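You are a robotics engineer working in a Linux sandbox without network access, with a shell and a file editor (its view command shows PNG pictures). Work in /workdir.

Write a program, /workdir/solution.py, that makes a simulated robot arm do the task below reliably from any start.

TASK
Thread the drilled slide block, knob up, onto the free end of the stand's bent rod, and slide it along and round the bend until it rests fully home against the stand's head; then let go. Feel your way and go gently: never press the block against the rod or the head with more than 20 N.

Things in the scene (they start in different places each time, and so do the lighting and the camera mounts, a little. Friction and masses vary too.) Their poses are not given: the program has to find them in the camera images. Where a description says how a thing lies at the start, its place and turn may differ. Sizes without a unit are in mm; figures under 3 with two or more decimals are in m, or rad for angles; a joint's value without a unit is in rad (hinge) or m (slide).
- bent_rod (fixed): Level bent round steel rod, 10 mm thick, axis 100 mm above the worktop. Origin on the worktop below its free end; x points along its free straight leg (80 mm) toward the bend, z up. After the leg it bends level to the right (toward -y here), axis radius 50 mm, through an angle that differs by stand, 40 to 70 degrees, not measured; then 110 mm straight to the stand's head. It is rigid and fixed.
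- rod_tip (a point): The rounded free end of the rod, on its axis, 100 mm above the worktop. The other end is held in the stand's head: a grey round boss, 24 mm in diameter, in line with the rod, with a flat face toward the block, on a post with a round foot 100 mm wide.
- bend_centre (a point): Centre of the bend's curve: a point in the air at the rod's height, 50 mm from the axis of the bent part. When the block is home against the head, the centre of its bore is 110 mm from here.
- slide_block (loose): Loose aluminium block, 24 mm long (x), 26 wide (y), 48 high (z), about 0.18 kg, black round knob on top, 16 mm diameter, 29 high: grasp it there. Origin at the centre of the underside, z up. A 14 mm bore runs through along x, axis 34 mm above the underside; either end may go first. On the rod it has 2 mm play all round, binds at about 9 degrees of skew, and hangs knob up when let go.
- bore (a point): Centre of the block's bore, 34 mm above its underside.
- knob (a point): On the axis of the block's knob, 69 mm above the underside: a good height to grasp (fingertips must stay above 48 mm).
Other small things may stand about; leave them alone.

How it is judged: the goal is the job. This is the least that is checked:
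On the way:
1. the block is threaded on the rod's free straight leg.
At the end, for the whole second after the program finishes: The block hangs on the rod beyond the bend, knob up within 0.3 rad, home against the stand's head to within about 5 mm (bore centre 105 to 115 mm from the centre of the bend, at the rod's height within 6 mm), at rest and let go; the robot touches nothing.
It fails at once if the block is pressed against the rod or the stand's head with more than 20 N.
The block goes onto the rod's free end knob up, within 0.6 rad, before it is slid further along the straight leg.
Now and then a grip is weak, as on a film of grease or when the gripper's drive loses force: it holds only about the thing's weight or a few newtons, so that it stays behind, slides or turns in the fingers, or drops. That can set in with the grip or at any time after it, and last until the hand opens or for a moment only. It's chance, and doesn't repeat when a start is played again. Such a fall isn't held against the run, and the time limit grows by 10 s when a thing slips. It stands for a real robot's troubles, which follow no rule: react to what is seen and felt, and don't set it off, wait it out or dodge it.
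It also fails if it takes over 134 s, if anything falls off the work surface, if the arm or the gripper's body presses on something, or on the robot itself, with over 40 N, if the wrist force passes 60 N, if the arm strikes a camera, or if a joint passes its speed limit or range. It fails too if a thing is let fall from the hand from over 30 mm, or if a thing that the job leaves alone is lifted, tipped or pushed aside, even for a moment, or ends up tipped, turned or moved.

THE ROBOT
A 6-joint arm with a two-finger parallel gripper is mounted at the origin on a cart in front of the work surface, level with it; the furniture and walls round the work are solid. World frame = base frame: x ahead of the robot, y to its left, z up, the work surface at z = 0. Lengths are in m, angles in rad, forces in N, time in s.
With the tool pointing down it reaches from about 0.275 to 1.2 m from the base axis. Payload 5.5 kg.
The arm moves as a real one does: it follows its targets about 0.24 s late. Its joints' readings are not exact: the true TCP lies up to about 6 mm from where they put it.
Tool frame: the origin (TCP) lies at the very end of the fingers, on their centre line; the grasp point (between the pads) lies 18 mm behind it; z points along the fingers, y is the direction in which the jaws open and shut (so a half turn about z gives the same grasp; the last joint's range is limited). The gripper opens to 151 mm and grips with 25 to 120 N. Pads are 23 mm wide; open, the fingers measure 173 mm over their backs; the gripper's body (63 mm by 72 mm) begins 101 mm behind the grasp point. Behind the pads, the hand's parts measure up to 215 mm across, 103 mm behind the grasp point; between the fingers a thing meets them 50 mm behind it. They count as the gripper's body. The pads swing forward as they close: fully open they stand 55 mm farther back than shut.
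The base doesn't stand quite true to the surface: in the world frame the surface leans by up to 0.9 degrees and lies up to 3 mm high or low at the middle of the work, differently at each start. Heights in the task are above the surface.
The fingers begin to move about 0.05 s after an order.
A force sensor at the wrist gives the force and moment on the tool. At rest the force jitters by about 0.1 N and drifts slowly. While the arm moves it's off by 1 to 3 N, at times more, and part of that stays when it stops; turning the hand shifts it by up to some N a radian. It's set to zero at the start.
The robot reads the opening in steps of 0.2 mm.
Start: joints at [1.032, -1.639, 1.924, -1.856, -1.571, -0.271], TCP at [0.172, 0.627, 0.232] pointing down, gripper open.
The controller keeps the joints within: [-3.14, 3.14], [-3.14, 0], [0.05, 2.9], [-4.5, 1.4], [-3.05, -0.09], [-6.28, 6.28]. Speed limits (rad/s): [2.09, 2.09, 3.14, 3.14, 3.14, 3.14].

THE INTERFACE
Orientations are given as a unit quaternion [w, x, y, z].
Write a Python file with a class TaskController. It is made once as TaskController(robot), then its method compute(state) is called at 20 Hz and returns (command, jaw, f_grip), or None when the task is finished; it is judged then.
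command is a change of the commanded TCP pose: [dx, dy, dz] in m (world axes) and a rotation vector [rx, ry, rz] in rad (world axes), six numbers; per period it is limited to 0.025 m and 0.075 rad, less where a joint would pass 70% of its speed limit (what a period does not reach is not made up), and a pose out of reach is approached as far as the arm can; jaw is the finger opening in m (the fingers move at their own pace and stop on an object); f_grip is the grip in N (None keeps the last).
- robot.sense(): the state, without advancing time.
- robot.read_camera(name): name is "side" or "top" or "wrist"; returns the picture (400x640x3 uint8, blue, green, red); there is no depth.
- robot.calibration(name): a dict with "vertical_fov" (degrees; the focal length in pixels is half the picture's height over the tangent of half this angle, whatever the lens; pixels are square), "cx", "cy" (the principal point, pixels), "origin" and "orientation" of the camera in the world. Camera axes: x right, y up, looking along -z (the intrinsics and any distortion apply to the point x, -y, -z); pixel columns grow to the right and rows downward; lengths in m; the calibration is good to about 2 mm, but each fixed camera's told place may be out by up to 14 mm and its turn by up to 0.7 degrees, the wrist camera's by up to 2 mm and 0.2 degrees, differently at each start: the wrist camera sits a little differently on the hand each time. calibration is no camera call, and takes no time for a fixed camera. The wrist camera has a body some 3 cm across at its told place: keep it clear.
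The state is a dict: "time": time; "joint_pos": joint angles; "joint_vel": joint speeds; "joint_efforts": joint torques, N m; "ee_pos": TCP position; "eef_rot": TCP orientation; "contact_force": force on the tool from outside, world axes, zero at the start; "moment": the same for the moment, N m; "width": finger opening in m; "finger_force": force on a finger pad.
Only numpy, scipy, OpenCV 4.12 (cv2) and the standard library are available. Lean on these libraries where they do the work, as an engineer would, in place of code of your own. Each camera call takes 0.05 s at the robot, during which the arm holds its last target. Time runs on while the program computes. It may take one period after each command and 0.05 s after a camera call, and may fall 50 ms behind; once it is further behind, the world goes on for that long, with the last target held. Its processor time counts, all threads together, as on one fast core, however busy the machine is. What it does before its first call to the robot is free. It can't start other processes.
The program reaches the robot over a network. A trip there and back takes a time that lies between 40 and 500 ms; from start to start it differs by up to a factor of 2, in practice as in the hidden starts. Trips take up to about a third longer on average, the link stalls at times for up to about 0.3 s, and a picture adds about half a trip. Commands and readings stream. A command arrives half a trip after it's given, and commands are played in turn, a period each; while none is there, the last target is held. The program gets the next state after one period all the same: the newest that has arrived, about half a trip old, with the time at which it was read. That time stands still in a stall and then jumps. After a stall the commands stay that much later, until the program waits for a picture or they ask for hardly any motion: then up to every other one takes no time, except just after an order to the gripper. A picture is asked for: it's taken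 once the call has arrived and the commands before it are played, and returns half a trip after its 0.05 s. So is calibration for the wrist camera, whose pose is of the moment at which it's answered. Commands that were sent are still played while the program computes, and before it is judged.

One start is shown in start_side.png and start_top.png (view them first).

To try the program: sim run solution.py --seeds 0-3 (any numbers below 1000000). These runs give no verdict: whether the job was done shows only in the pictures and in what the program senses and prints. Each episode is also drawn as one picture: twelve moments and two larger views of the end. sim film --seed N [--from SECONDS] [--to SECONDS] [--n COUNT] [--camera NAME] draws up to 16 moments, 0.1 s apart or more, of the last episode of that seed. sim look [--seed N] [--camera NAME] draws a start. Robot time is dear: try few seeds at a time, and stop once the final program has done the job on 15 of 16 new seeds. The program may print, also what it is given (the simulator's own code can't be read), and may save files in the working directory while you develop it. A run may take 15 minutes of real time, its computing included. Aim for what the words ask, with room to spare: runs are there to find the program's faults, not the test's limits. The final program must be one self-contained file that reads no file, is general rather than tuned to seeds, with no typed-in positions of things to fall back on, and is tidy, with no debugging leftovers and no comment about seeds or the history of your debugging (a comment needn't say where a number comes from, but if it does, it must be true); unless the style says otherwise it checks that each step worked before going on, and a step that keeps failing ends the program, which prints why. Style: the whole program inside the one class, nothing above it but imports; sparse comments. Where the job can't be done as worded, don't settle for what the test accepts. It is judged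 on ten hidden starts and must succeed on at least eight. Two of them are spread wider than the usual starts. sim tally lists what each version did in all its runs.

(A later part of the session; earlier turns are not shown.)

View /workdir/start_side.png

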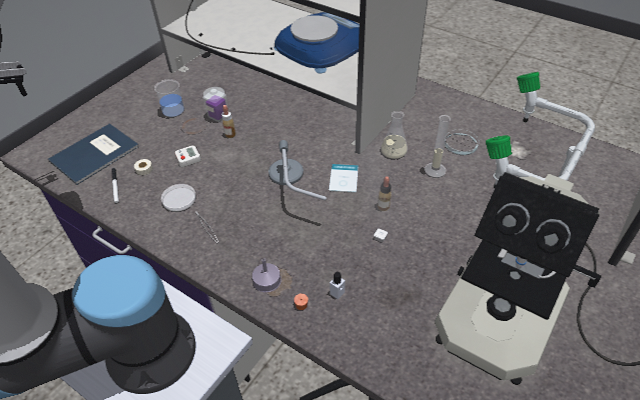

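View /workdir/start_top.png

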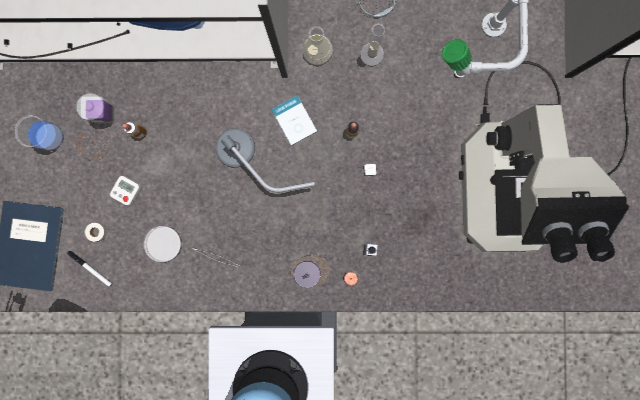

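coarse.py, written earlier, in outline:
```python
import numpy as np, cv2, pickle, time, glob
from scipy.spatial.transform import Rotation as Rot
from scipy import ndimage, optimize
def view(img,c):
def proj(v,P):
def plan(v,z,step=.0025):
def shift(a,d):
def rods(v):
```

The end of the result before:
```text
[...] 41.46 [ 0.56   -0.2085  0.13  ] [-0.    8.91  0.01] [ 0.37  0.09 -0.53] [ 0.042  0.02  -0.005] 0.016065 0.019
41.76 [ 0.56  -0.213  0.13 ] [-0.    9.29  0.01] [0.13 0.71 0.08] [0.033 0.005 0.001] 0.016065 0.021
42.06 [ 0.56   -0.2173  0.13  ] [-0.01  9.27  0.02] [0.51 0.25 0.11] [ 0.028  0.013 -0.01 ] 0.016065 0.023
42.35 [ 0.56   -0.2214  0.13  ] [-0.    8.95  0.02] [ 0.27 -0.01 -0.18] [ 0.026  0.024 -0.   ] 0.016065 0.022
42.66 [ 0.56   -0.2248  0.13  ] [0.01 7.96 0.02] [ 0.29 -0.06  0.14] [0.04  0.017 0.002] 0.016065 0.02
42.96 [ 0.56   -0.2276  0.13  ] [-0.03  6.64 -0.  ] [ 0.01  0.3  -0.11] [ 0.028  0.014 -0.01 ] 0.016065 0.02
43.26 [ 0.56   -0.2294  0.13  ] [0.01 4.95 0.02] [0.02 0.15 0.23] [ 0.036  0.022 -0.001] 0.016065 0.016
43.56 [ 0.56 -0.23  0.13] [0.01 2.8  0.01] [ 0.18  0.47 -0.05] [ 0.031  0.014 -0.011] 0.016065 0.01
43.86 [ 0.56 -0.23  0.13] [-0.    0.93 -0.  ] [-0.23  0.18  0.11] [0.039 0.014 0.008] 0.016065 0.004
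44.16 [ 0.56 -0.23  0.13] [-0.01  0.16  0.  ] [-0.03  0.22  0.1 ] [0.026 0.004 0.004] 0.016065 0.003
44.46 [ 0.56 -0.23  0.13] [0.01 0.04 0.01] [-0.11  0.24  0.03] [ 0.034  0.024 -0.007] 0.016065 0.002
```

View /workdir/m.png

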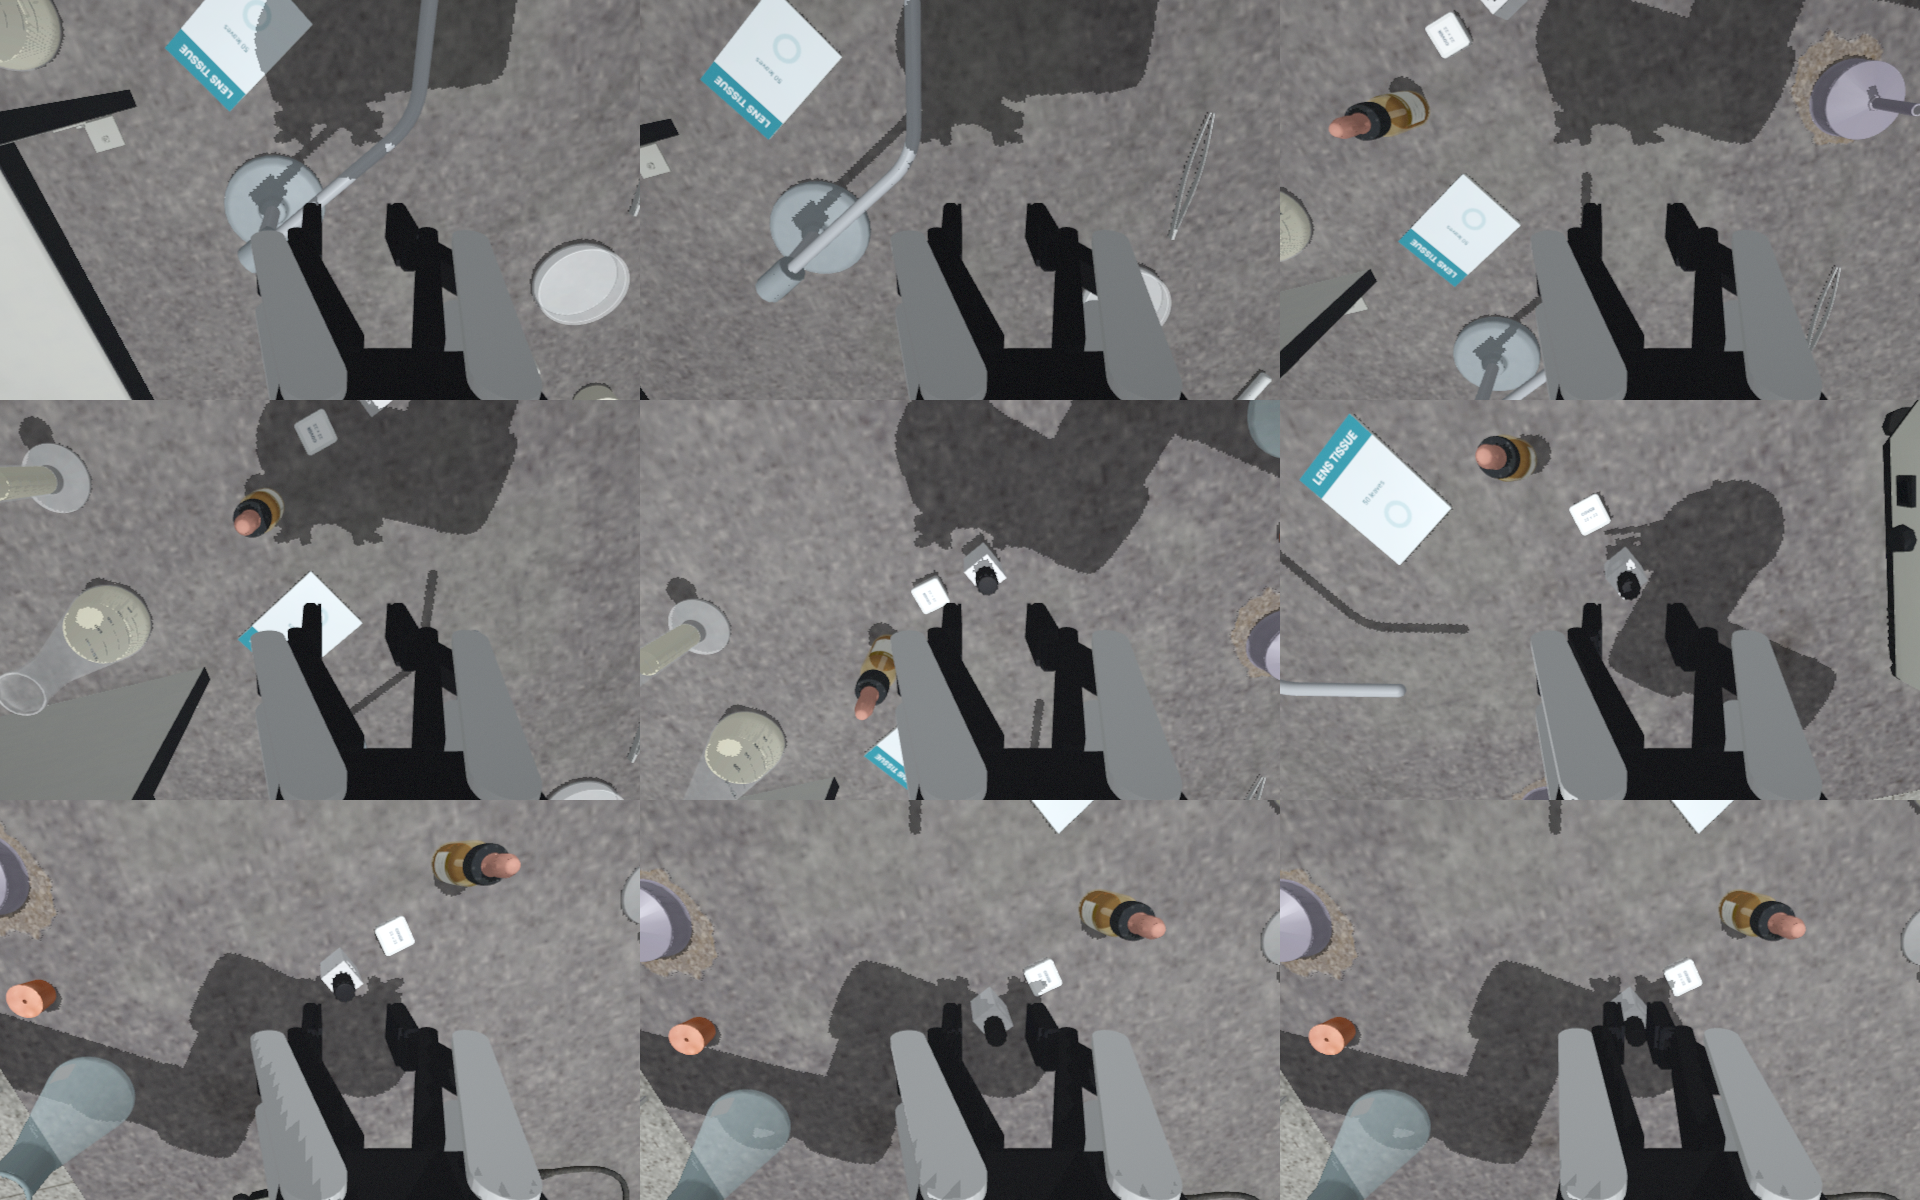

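```bash
cd /workdir; python3 -c "
import pickle,cv2,numpy as np
L,V=pickle.load(open('d/probe1.pkl','rb'))
def z(i,x,y): return cv2.resize(V[i][0][max(y-45,0):max(y-45,0)+90,x-45:x+45],None,fx=5,fy=5,interpolation=cv2.INTER_CUBIC)
cv2.imwrite('m.png',np.vstack([np.hstack([z(4,345,170),z(5,345,175),z(6,342,175),z(7,352,215)]),np.hstack([z(1,145,275),z(1,265,150),z(5,100,290),z(0,410,100)])]))
"
```

View /workdir/m.png

View /workdir/pics/film_2_0.png

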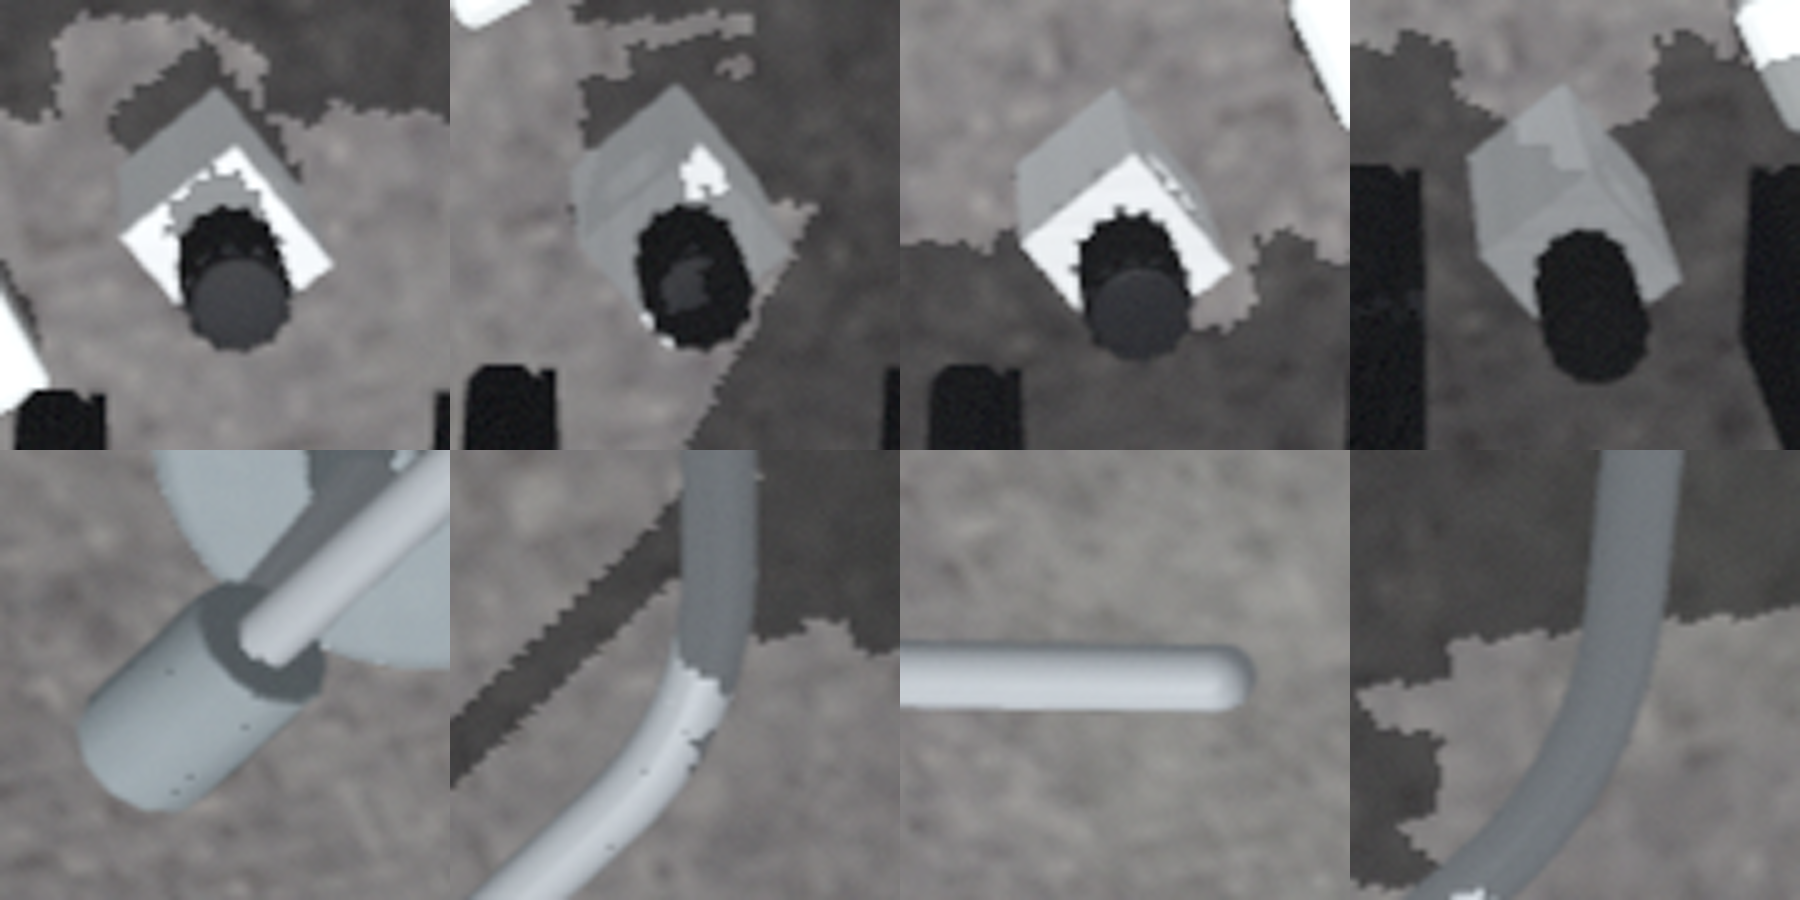

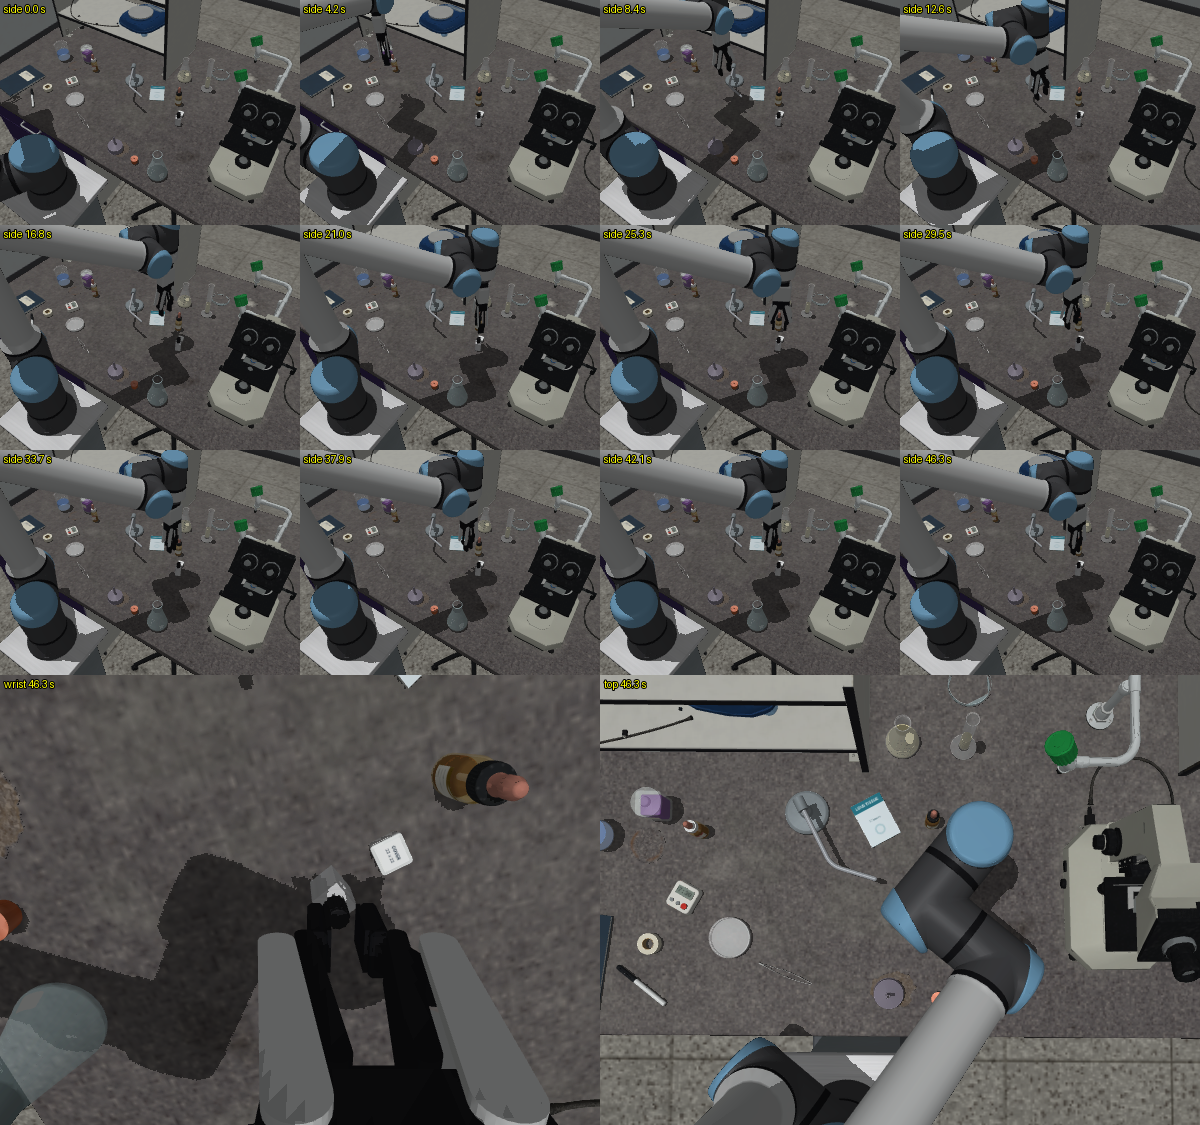

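```bash
cd /workdir; for s in $(seq 30 59); do f=$(sim look --seed $s --camera top | cut -d' ' -f2); cp $f d/top$s.png; done; cat > c2.py <<'E'
from coarse import *
def blocks(v):
    im,P=plan(v,.07,.00125); im=cv2.GaussianBlur(im.astype(np.float32),(0,0),1)
    g=np.log(im.max(2)+10); g-=np.median(g)
    dirs=[np.array([np.cos(a),np.sin(a)]) for a in np.arange(12)*np.pi/6]
    ring=np.sort([np.max([shift(g,r*u) for r in (8,10,12)],0) for u in dirs],0)
    core=cv2.dilate(g,cv2.getStructuringElement(cv2.MORPH_ELLIPSE,(5,5)))
    odd=np.clip(np.maximum(g-.2,-.6-g)*5,0,1)
    k=np.hypot(*np.mgrid[-40:41,-40:41]); k=((k>20)&(k<40)).astype(np.float32)
    s=np.minimum(ring[2:],.5).mean(0)*.5+np.minimum(ring[1],.5)*.5-np.maximum(core,-.6)-2*cv2.filter2D(odd,-1,k/k.sum())
    pk=np.argwhere((s==cv2.dilate(s,np.ones((21,21))))&(s>.2))
    return sorted([(s[tuple(j)],P[tuple(j)]) for j in pk],key=lambda t:-t[0])
D=pickle.load(open(glob.glob('d/start*')[0],'rb')); T=[]
for s in range(60):
    v=view(cv2.imread(f'd/top{s}.png'),D['top'][1]); b=blocks(v); o=rods(v) if s>=30 else [[0,np.zeros(3)]]
    print(s,round(o[0][0],2),o[0][1][:2].round(2),o[0][2:],[(round(float(q[0]),2),q[1][:2].round(2).tolist()) for q in b[:3]])
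    im=v['img'].copy(); cv2.circle(im,tuple(np.int32(proj(v,o[0][1]))),6,(0,0,255)); cv2.circle(im,tuple(np.int32(proj(v,b[0][1]))),12,(0,255,0)); T.append(im[50:320,160:480])
cv2.imwrite('m.png',np.vstack([np.hstack(T[i:i+6]) for i in range(30,60,6)]))
E
python3 c2.py
```

View /workdir/m.png

```text
0 0 [0. 0.] [] [(0.91, [0.56, -0.25]), (0.65, [0.41, 0.43]), (0.53, [0.67, 0.34])]
1 0 [0. 0.] [] [(0.79, [0.54, -0.26]), (0.44, [0.42, 0.45]), (0.41, [0.44, 0.07])]
2 0 [0. 0.] [] [(1.03, [0.41, 0.43]), (0.7, [0.52, -0.3]), (0.63, [0.66, 0.35])]
3 0 [0. 0.] [] [(0.74, [0.51, -0.16]), (0.57, [0.41, 0.43]), (0.51, [0.67, 0.35])]
4 0 [0. 0.] [] [(0.91, [0.54, -0.25]), (0.62, [0.64, 0.37]), (0.58, [0.38, 0.46])]
5 0 [0. 0.] [] [(0.76, [0.52, -0.28]), (0.55, [0.66, 0.35]), (0.53, [0.4, 0.44])]
6 0 [0. 0.] [] [(0.81, [0.55, -0.17]), (0.62, [0.44, 0.45]), (0.6, [0.68, 0.35])]
7 0 [0. 0.] [] [(0.88, [0.5, -0.27]), (0.6, [0.68, 0.39]), (0.56, [0.34, 0.5])]
8 0 [0. 0.] [] [(0.88, [0.39, -0.23]), (0.6, [0.39, 0.45]), (0.57, [0.65, 0.36])]
9 0 [0. 0.] [] [(0.77, [0.6, -0.17]), (0.72, [0.43, 0.42]), (0.62, [0.67, 0.33])]
10 0 [0. 0.] [] [(0.88, [0.49, -0.14]), (0.45, [0.41, 0.45]), (0.41, [0.66, -0.18])]
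11 0 [0. 0.] [] [(0.88, [0.4, 0.44]), (0.72, [0.41, -0.39]), (0.62, [0.65, 0.35])]
12 0 [0. 0.] [] [(0.85, [0.37, -0.24]), (0.57, [0.68, 0.35]), (0.51, [0.43, 0.45])]
13 0 [0. 0.] [] [(0.74, [0.49, -0.25]), (0.51, [0.42, 0.43]), (0.43, [0.68, 0.35])]
14 0 [0. 0.] [] [(0.69, [0.42, -0.23]), (0.45, [0.65, -0.18]), (0.41, [0.38, 0.44])]
15 0 [0. 0.] [] [(0.55, [0.53, -0.35]), (0.49, [0.67, 0.35]), (0.45, [0.41, 0.44])]
16 0 [0. 0.] [] [(0.91, [0.54, -0.11]), (0.59, [0.67, 0.34]), (0.52, [0.42, 0.43])]
17 0 [0. 0.] [] [(0.87, [0.58, -0.19]), (0.61, [0.67, 0.36]), (0.57, [0.41, 0.45])]
18 0 [0. 0.] [] [(0.8, [0.57, -0.36]), (0.71, [0.41, 0.42]), (0.57, [0.54, -0.03])]
19 0 [0. 0.] [] [(0.83, [0.52, -0.19]), (0.49, [0.86, -0.2]), (0.47, [0.4, 0.44])]
20 0 [0. 0.] [] [(0.86, [0.4, 0.45]), (0.62, [0.5, -0.39]), (0.43, [0.34, -0.0])]
21 0 [0. 0.] [] [(0.74, [0.52, -0.31]), (0.46, [0.41, 0.45]), (0.41, [0.82, -0.24])]
22 0 [0. 0.] [] [(0.85, [0.43, -0.29]), (0.74, [0.4, 0.43]), (0.54, [0.65, 0.34])]
23 0 [0. 0.] [] [(0.88, [0.43, 0.46]), (0.82, [0.48, -0.31]), (0.52, [0.69, 0.37])]
24 0 [0. 0.] [] [(0.88, [0.36, -0.27]), (0.8, [0.43, 0.43]), (0.57, [0.68, 0.34])]
25 0 [0. 0.] [] [(0.98, [0.43, 0.45]), (0.77, [0.45, -0.17]), (0.57, [0.68, 0.36])]
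26 0 [0. 0.] [] [(0.68, [0.4, 0.44]), (0.62, [0.38, -0.29]), (0.47, [0.66, 0.36])]
27 0 [0. 0.] [] [(0.8, [0.44, -0.31]), (0.45, [0.44, 0.45]), (0.45, [0.47, 0.03])]
28 0 [0. 0.] [] [(0.93, [0.56, -0.23]), (0.58, [0.66, 0.38]), (0.43, [0.8, -0.42])]
29 0 [0. 0.] [] [(1.08, [0.49, -0.24]), (0.5, [0.65, 0.35]), (0.46, [0.4, 0.44])]
30 0.24 [0.52 0.08] (95, 50) [(0.89, [0.47, -0.28]), (0.44, [0.44, 0.43]), (0.39, [0.36, 0.46])]
31 0.25 [ 0.48 -0.05] (95, 55) [(0.62, [0.35, -0.3]), (0.56, [0.67, 0.36]), (0.52, [0.42, 0.45])]
32 0.24 [0.5  0.15] (90, 55) [(0.94, [0.46, -0.19]), (0.6, [0.66, 0.36]), (0.55, [0.4, 0.46])]
33 0.24 [0.47 0.  ] (85, 55) [(0.88, [0.39, -0.36]), (0.57, [0.39, 0.42]), (0.4, [0.33, 0.47])]
34 0.25 [ 0.57 -0.02] (100, 55) [(0.86, [0.59, -0.3]), (0.56, [0.41, 0.44]), (0.49, [0.67, 0.36])]
35 0.25 [ 0.43 -0.  ] (105, 60) [(0.77, [0.41, 0.45]), (0.74, [0.38, -0.37]), (0.64, [0.67, 0.36])]
36 0.25 [ 0.46 -0.05] (90, 50) [(0.86, [0.38, -0.32]), (0.66, [0.4, 0.43]), (0.59, [0.65, 0.34])]
37 0.24 [0.49 0.08] (100, 60) [(0.91, [0.48, -0.29]), (0.79, [0.41, 0.44]), (0.69, [0.66, 0.34])]
38 0.24 [ 0.45 -0.03] (100, 45) [(0.92, [0.44, -0.26]), (0.88, [0.4, 0.44]), (0.68, [0.66, 0.35])]
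39 0.22 [0.63 0.1 ] (85, 50) [(0.85, [0.43, -0.3]), (0.66, [0.42, 0.42]), (0.59, [0.67, 0.34])]
40 0.23 [0.61 0.1 ] (75, 50) [(0.9, [0.37, -0.31]), (0.75, [0.42, 0.43]), (0.59, [0.68, 0.33])]
41 0.24 [0.41 0.01] (105, 50) [(0.89, [0.41, -0.23]), (0.53, [0.65, 0.35]), (0.51, [0.4, 0.45])]
42 0.24 [0.57 0.07] (100, 65) [(0.81, [0.4, -0.21]), (0.69, [0.41, 0.45]), (0.59, [0.66, 0.35])]
43 0.24 [0.45 0.09] (105, 50) [(0.7, [0.4, -0.25]), (0.49, [0.67, 0.36]), (0.46, [0.41, 0.44])]
44 0.25 [0.53 0.01] (110, 65) [(0.89, [0.41, 0.42]), (0.69, [0.54, -0.41]), (0.44, [0.66, 0.34])]
45 0.24 [0.56 0.07] (105, 55) [(0.87, [0.39, 0.44]), (0.86, [0.57, -0.23]), (0.6, [0.65, 0.36])]
46 0.25 [ 0.5  -0.08] (95, 40) [(0.77, [0.34, -0.35]), (0.51, [0.42, 0.44]), (0.47, [0.68, 0.35])]
47 0.25 [0.49 0.1 ] (80, 45) [(1.0, [0.53, -0.27]), (0.6, [0.4, 0.43]), (0.56, [0.66, 0.35])]
48 0.25 [0.51 0.09] (100, 50) [(0.91, [0.4, -0.28]), (0.58, [0.39, 0.43]), (0.51, [0.64, 0.35])]
49 0.25 [0.57 0.01] (90, 45) [(0.8, [0.51, -0.22]), (0.59, [0.42, 0.43]), (0.53, [0.68, 0.33])]
50 0.25 [0.47 0.02] (110, 60) [(1.01, [0.42, 0.43]), (0.59, [0.44, -0.33]), (0.45, [0.5, -0.11])]
51 0.24 [0.49 0.01] (80, 45) [(0.84, [0.5, -0.23]), (0.67, [0.43, 0.47]), (0.54, [0.69, 0.38])]
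52 0.25 [0.51 0.11] (75, 55) [(0.87, [0.41, 0.44]), (0.68, [0.6, -0.36]), (0.5, [0.68, -0.17])]
53 0.25 [0.53 0.11] (110, 70) [(1.08, [0.54, -0.15]), (0.5, [0.43, 0.42]), (0.48, [0.81, -0.25])]
54 0.25 [ 0.4  -0.06] (90, 60) [(0.68, [0.42, -0.16]), (0.65, [0.41, 0.44]), (0.57, [0.66, 0.35])]
55 0.25 [0.52 0.09] (85, 55) [(1.01, [0.48, -0.11]), (0.64, [0.66, 0.38]), (0.6, [0.81, -0.21])]
56 0.25 [ 0.47 -0.07] (100, 50) [(0.87, [0.4, -0.3]), (0.55, [0.4, 0.44]), (0.47, [0.65, 0.37])]
57 0.25 [0.52 0.02] (90, 65) [(0.81, [0.45, -0.38]), (0.63, [0.4, 0.42]), (0.62, [0.65, 0.33])]
58 0.23 [0.6  0.07] (85, 50) [(0.84, [0.38, -0.23]), (0.45, [0.42, 0.46]), (0.35, [0.68, 0.38])]
59 0.25 [ 0.43 -0.  ] (85, 60) [(0.84, [0.49, -0.37]), (0.68, [0.39, 0.46]), (0.55, [0.64, 0.37])]
```

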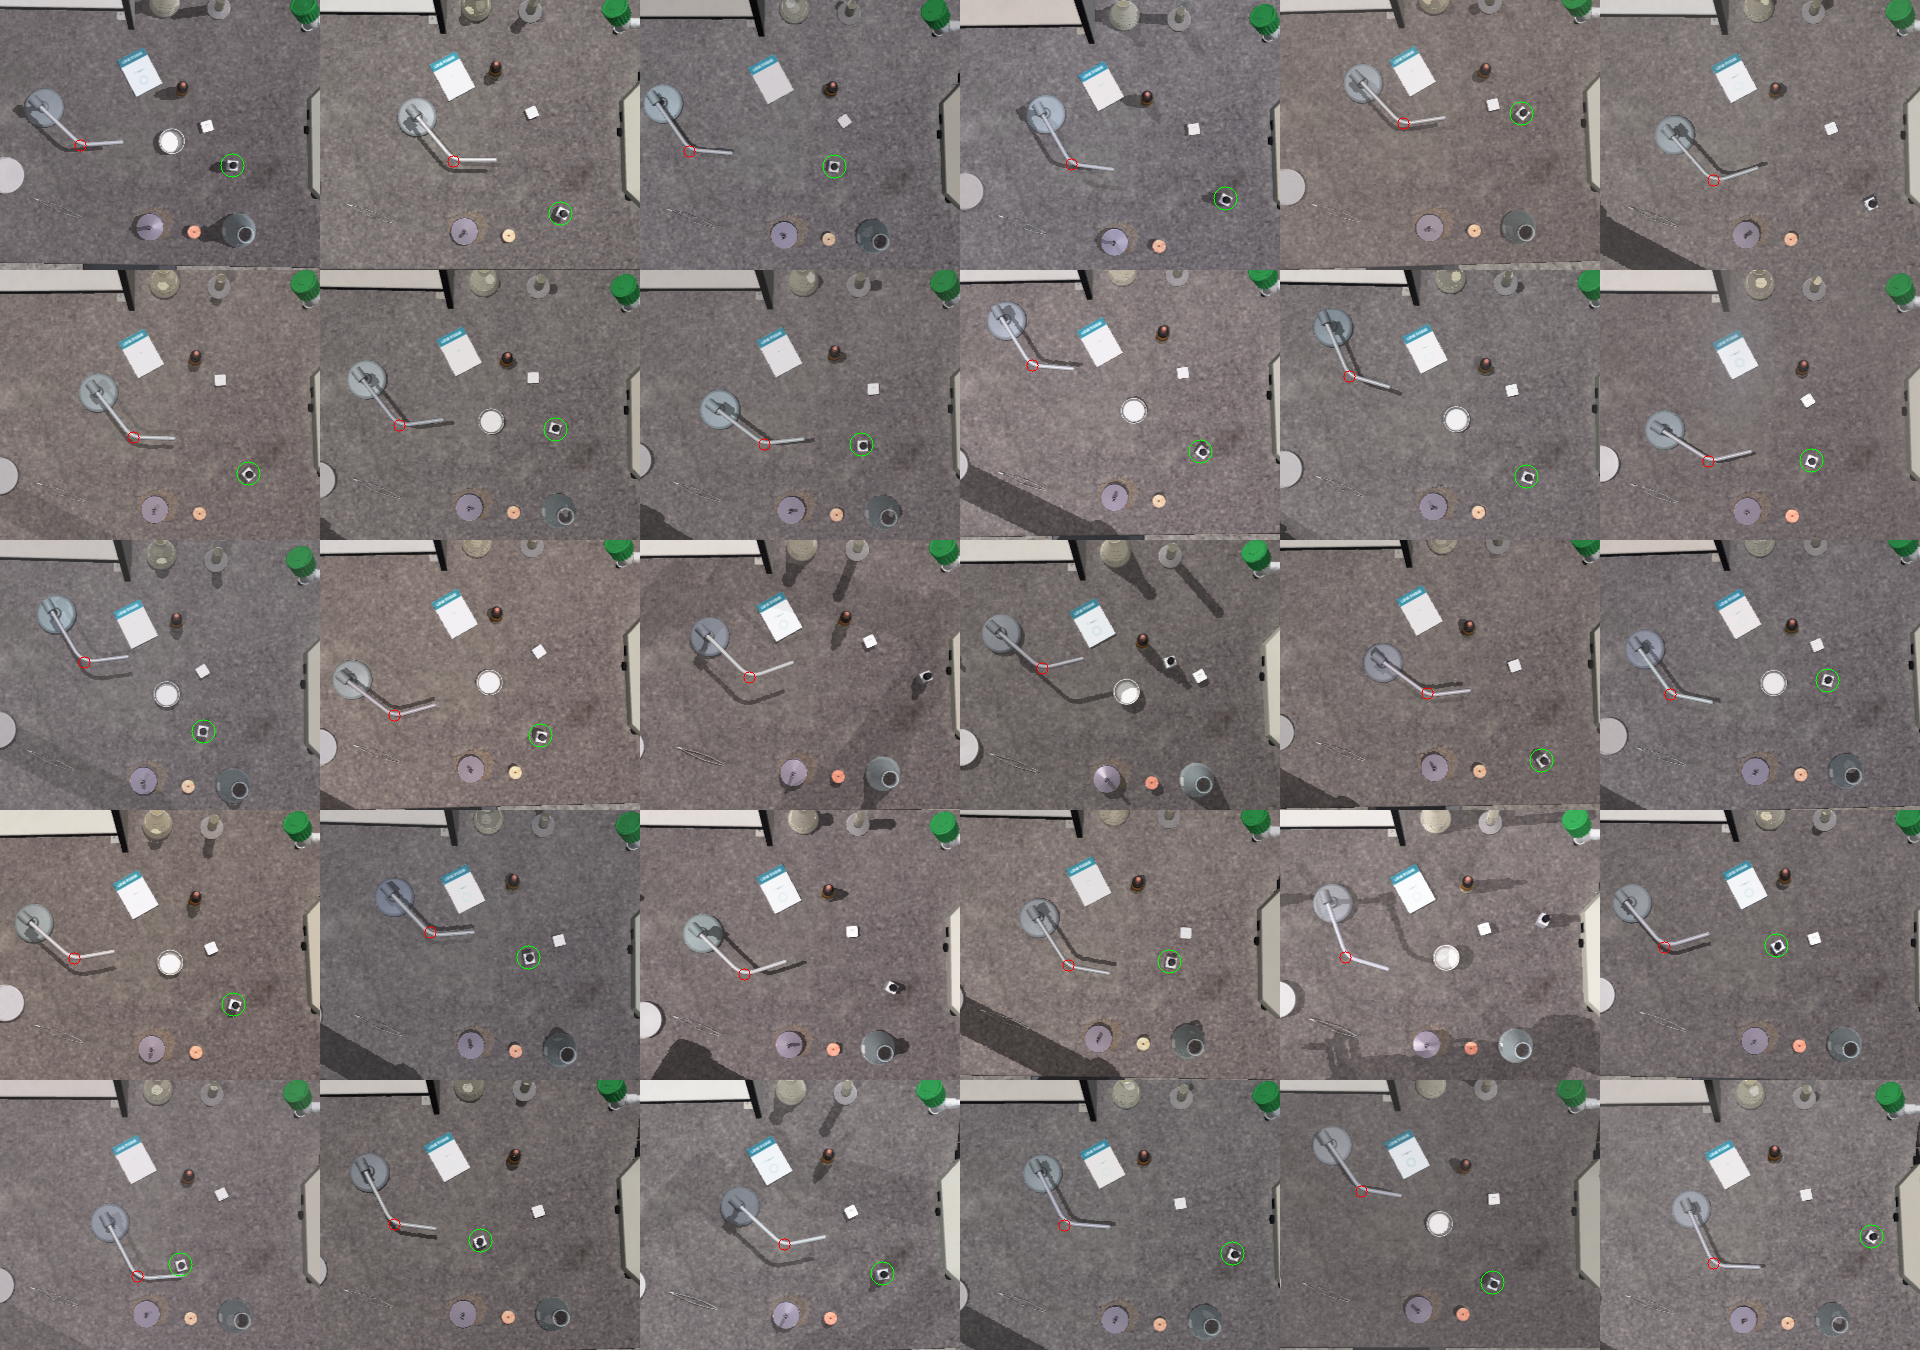

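```bash
cd /workdir; cat > solution.py <<'E'
from types import SimpleNamespace

import cv2
import numpy as np
from scipy.ndimage import gaussian_filter1d
from scipy.optimize import least_squares
from scipy.spatial.transform import Rotation


class TaskController:
    """Threads the slide block onto the bent rod and slides it home."""

    DT = 0.05
    UP = np.array([0.0, 0.0, 1.0])
    ROD_R, ROD_Z, LEG, BEND_R, SHANK, BOSS_R = 0.005, 0.1, 0.08, 0.05, 0.11, 0.012
    HALF_X, HALF_Y, HEIGHT, BORE_Z, BORE_R = 0.012, 0.013, 0.048, 0.034, 0.007
    KNOB_R, KNOB_TOP = 0.008, 0.077
    WIDE, NARROW = 0.15, 0.04

    class Failure(Exception):
        pass

    def __init__(self, robot):
        self.robot = robot
        self.state = robot.sense()
        self.pos, self.rot = self._tool()
        self.yaw = np.arctan2(self.rot[1, 0], self.rot[0, 0])
        self.jaw, self.grip = self.WIDE, 60.0
        self.steps = self._job()

    def compute(self, state):
        self.state = state
        try:
            return next(self.steps, None)
        except self.Failure as why:
            print(f"Stopped at {state['time']:.0f} s: {why}")
            return None

    # ---- geometry ----

    @staticmethod
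    def _turn(rotvec):
        return cv2.Rodrigues(np.asarray(rotvec, float))[0]

    @staticmethod
    def _heading(angle):
        return np.array([np.cos(angle), np.sin(angle), 0.0])

    @staticmethod
    def _unit(v):
        return v / (np.linalg.norm(v, axis=-1, keepdims=True) + 1e-12)

    @staticmethod
    def _matrix(quat):
        return Rotation.from_quat(quat, scalar_first=True).as_matrix()

    def _down(self, yaw):
        return self._turn([0, 0, yaw]) @ np.diag([1.0, -1.0, -1.0])

    def _tool(self):
        return np.array(self.state["ee_pos"]), self._matrix(self.state["eef_rot"])

    def _rod_frame(self, rod):
        return self._turn([0, 0, rod[3]]) @ self._turn([rod[5], rod[6], 0])

    def _rod_axis(self, rod, s):
        """Points and tangents at arc lengths s; rod is (tip x, y, z, yaw, bend, roll, pitch)."""
        s = np.asarray(s, float)
        a = np.clip((s - self.LEG) / self.BEND_R, 0, rod[4])
        along = np.stack([np.cos(a), -np.sin(a), 0 * a], -1)
        arc = np.stack([self.LEG + self.BEND_R * np.sin(a), self.BEND_R * (np.cos(a) - 1), 0 * a], -1)
        frame = self._rod_frame(rod)
        return rod[:3] + (arc + along * (s - self.LEG - a * self.BEND_R)[..., None]) @ frame.T, along @ frame.T

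    def _rod_length(self, rod):
        return self.LEG + self.BEND_R * rod[4] + self.SHANK

    # ---- motion ----

    def _step(self, pos, rot):
        command = np.r_[pos - self.pos, Rotation.from_matrix(rot @ self.rot.T).as_rotvec()]
        self.pos, self.rot = pos, rot
        return command, self.jaw, self.grip

    def _hold(self, seconds):
        for _ in range(round(seconds / self.DT)):
            yield self._step(self.pos, self.rot)

    def _move(self, pos, yaw=None, speed=0.3):
        yaw = self.yaw if yaw is None else yaw
        pos0, yaw0 = self.pos, self.yaw
        count = int(1.5 * max(np.linalg.norm(pos - pos0) / speed, abs(yaw - yaw0) / 1.3, 0.3) / self.DT)
        for t in np.linspace(0, 1, count + 1)[1:]:
            t = t * t * (3 - 2 * t)
            self.yaw = yaw0 + (yaw - yaw0) * t
            yield self._step(pos0 + (pos - pos0) * t, self._down(self.yaw))

    def _settle(self, tolerance=0.0004):
        for _ in range(50):
            pos, rot = self._tool()
            if np.linalg.norm(pos - self.pos) + 0.2 * np.linalg.norm(rot - self.rot) < tolerance:
                return
            yield self._step(self.pos, self.rot)

    # ---- cameras ----

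    def _camera(self, name):
        c = self.robot.calibration(name)
        return SimpleNamespace(
            origin=np.array(c["origin"]), axes=self._matrix(c["orientation"]) @ np.diag([1.0, -1.0, -1.0]),
            focal=200 / np.tan(np.radians(c["vertical_fov"]) / 2), centre=np.array([c["cx"], c["cy"]]))

    @staticmethod
    def _project(cam, points):
        q = (points - cam.origin) @ cam.axes
        return q[..., :2] / q[..., 2:] * cam.focal + cam.centre

    @staticmethod
    def _sample(image, pixels):
        return cv2.remap(image, np.float32(pixels), None, cv2.INTER_LINEAR, borderMode=cv2.BORDER_REPLICATE)

    @staticmethod
    def _shifted(image, d):
        return cv2.warpAffine(image, np.float32([[1, 0, -d[1]], [0, 1, -d[0]]]), image.shape[::-1],
                              borderMode=cv2.BORDER_REPLICATE)

    def _plan(self, image, z, step):
        """The top picture resampled on the level plane at height z, over the arm's reach."""
        x, y = np.meshgrid(np.arange(0.25, 0.9, step), np.arange(-0.55, 0.5, step), indexing="ij")
        points = np.dstack([x, y, np.full_like(x, z)])
        return np.float32(self._sample(image, self._project(self.top, points))), points

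    def _look(self):
        yield from self._settle()
        image = self.robot.read_camera("wrist")
        self.state = self.robot.sense()
        pos, rot = self._tool()
        mix = np.float32([[1 / 3, 1 / 3, 1 / 3], [1.5, 0, -1.5], [-1, 2, -1]])
        colour = cv2.GaussianBlur(np.float32(image) @ mix.T, (0, 0), 0.6)
        return SimpleNamespace(image=image, colour=colour, pos=pos, rot=rot, width=self.state["width"])

    def _look_from(self, eye, yaw, z):
        """Takes a picture with the wrist camera above `eye` and the fingertips at height z."""
        pos = eye - self._down(yaw) @ self.wrist.origin
        yield from self._move(np.r_[pos[:2], z], yaw)
        return (yield from self._look())

    # ---- rough search in the top picture ----

    def _spot_rod(self, image):
        plan, points = self._plan(image, self.ROD_Z, 0.0025)
        grey = np.log(cv2.GaussianBlur(plan.mean(2), (0, 0), 0.7) + 10)
        turn = np.radians(5)
        legs = []
        for i in range(72):
            u = self._heading(i * turn)[:2]
            n = 4 * np.array([-u[1], u[0]])
            ridge = np.clip(grey - np.maximum(self._shifted(grey, n), self._shifted(grey, -n)), -0.1, 0.25)
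            kernel = np.zeros((85, 85), np.float32)
            ends = np.int32(16 * (42 + np.outer([10, 39], u[::-1])))
            cv2.line(kernel, ends[0], ends[1], 1, shift=4)
            legs.append(cv2.filter2D(ridge, -1, kernel / kernel.sum()))
        score, i, bend = max((np.minimum(legs[i - 36], legs[i - b]).max(), i, b)
                             for i in range(72) for b in range(7, 16))
        if score < 0.12:
            raise self.Failure("no bent rod in the top picture")
        corner = points.reshape(-1, 3)[np.minimum(legs[i - 36], legs[i - bend]).argmax()]
        tip = corner - (self.LEG + self.BEND_R * np.tan(bend * turn / 2)) * self._heading(i * turn)
        return np.r_[tip, (i * turn + np.pi) % (2 * np.pi) - np.pi, bend * turn, 0, 0]

    def _spot_knobs(self, image, near):
        """Black spots in a light rim on bare worktop, the likeliest first."""
        plan, points = self._plan(image, 0.07, 0.00125)
        plan = cv2.GaussianBlur(plan, (0, 0), 1)
        grey = np.log(plan.max(2) + 10)
        grey -= np.median(grey)
        tint = np.log((plan[..., 2] + 10) / (plan[..., 0] + 10))
        tint = cv2.blur(np.abs(tint - np.median(tint)), (15, 15))
        rim = np.sort([np.max([self._shifted(grey, r * self._heading(a)) for r in (8, 10, 12)], 0)
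                       for a in np.arange(12) * np.pi / 6], 0).clip(None, 0.5)
        core = cv2.dilate(grey, cv2.getStructuringElement(cv2.MORPH_ELLIPSE, (5, 5))).clip(-0.6)
        clutter = np.clip(5 * np.maximum(grey - 0.2, -0.6 - grey), 0, 1)
        ring = np.float32(np.abs(np.hypot(*np.mgrid[-40:41, -40:41]) - 30) < 10)
        score = ((rim[2:].mean(0) + rim[1]) / 2 - core - 2 * cv2.filter2D(clutter, -1, ring / ring.sum())
                 - 2 * tint - 0.3 * np.float32(np.linalg.norm(points - near, axis=2)))
        peaks = (score == cv2.dilate(score, np.ones((21, 21)))) & (score > 0)
        self.scores = np.sort(score[peaks])[::-1]
        return points[peaks][np.argsort(-score[peaks])] * [1, 1, 0]

    # ---- the job ----

    def _job(self):
        self.top, self.wrist = self._camera("top"), self._camera("wrist")
        self.wrist.origin = self.rot.T @ (self.wrist.origin - self.pos)
        self.wrist.axes = self.rot.T @ self.wrist.axes
        image = self.robot.read_camera("top")
        rod = self._spot_rod(image)
        spots = self._spot_knobs(image, rod[:3])
        chord = rod[3] - rod[4] / 2
        middle = self._rod_axis(rod, np.linspace(0, self._rod_length(rod), 9))[0].mean(0)
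        ahead, left = self._heading(chord), self._heading(chord + np.pi / 2)
        views = []
        for eye, yaw, z in ((middle + 0.17 * left + 0.04 * ahead, chord, 0.18),
                            (middle + 0.08 * left, chord - np.pi * 0.5 - np.pi * 0, 0.18),
                            (middle - 0.06 * ahead - 0.04 * left, chord - np.pi, 0.18)):
            if len(views) == 1:
                eye = middle - 0.03 * left
            views.append((yield from self._look_from(eye, yaw, z)))
        spot = spots[0]
        for d, yaw in (([-0.05, 0.16, 0], -np.pi), ([-0.17, -0.02, 0], -np.pi / 2), ([0, -0.06, 0], -np.pi / 2)):
            views.append((yield from self._look_from(spot + d, yaw, 0.14)))
        self.dump = dict(views=views, rod=rod, spots=spots, wrist=self.wrist, top=self.top, image=image)
E
cat > dev_tail.py <<'E'

import pickle, time as _t
_Base=TaskController
class TaskController(_Base):
    def compute(self,state):
        o=_Base.compute(self,state)
        if o is None:
            for v in self.dump['views']: del v.colour
            pickle.dump(self.dump,open(f'/workdir/d/sv_{int(_t.time()*10)}.pkl','wb')); print(self.dump['rod'],self.dump['spots'][:2],self.scores[:3])
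        return o
E
cat solution.py dev_tail.py > dev.py; sim run dev.py --seeds 20,23,52; python3 -c "
import pickle,cv2,numpy as np,glob
R=[]
for f in sorted(glob.glob('d/sv_*')):
  D=pickle.load(open(f,'rb')); V=D['views']; R+=[np.hstack([v.image for v in V[i:i+3]]) for i in (0,3)]
cv2.imwrite('m.png',np.vstack(R))"
```

View /workdir/m.png

```text
seed 20: ran (24.53 s, 1.05 s of it while the program computed)
  peaks (forces smoothed over 0.04 s; joint_speed as a share of its limit): {'wrist_N': 1.37, 'joint_speed': 0.42}
  printed:
    [ 0.49448843 -0.10845324  0.1         1.65806279  1.04719755  0.
      0.        ] [[ 0.38875  0.40625  0.     ]
     [ 0.47625 -0.44     0.     ]] [0.51988196 0.45523128 0.3690587 ]
seed 23: ran (23.02 s, 0.57 s of it while the program computed)
  peaks (forces smoothed over 0.04 s; joint_speed as a share of its limit): {'wrist_N': 1.37, 'joint_speed': 0.56}
  printed:
    [ 0.51158837 -0.03191754  0.1         1.3962634   0.95993109  0.
      0.        ] [[ 0.4575  -0.35125  0.     ]
     [ 0.4      0.41875  0.     ]] [0.50760925 0.46381918 0.19411314]
seed 52: ran (24.73 s, 0.92 s of it while the program computed)
  peaks (forces smoothed over 0.04 s; joint_speed as a share of its limit): {'wrist_N': 1.38, 'joint_speed': 0.4}
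  printed:
    [ 0.47505784 -0.02491552  0.1         1.30899694  0.95993109  0.
      0.        ] [[ 0.4025   0.40625  0.     ]
     [ 0.6     -0.39875  0.     ]] [0.4886167  0.37499568 0.12187305]
seed 20 drawn, picture: /workdir/pics/film_5_20.png
seed 23 drawn, picture: /workdir/pics/film_5_23.png
seed 52 drawn, picture: /workdir/pics/film_5_52.png
3 run
```

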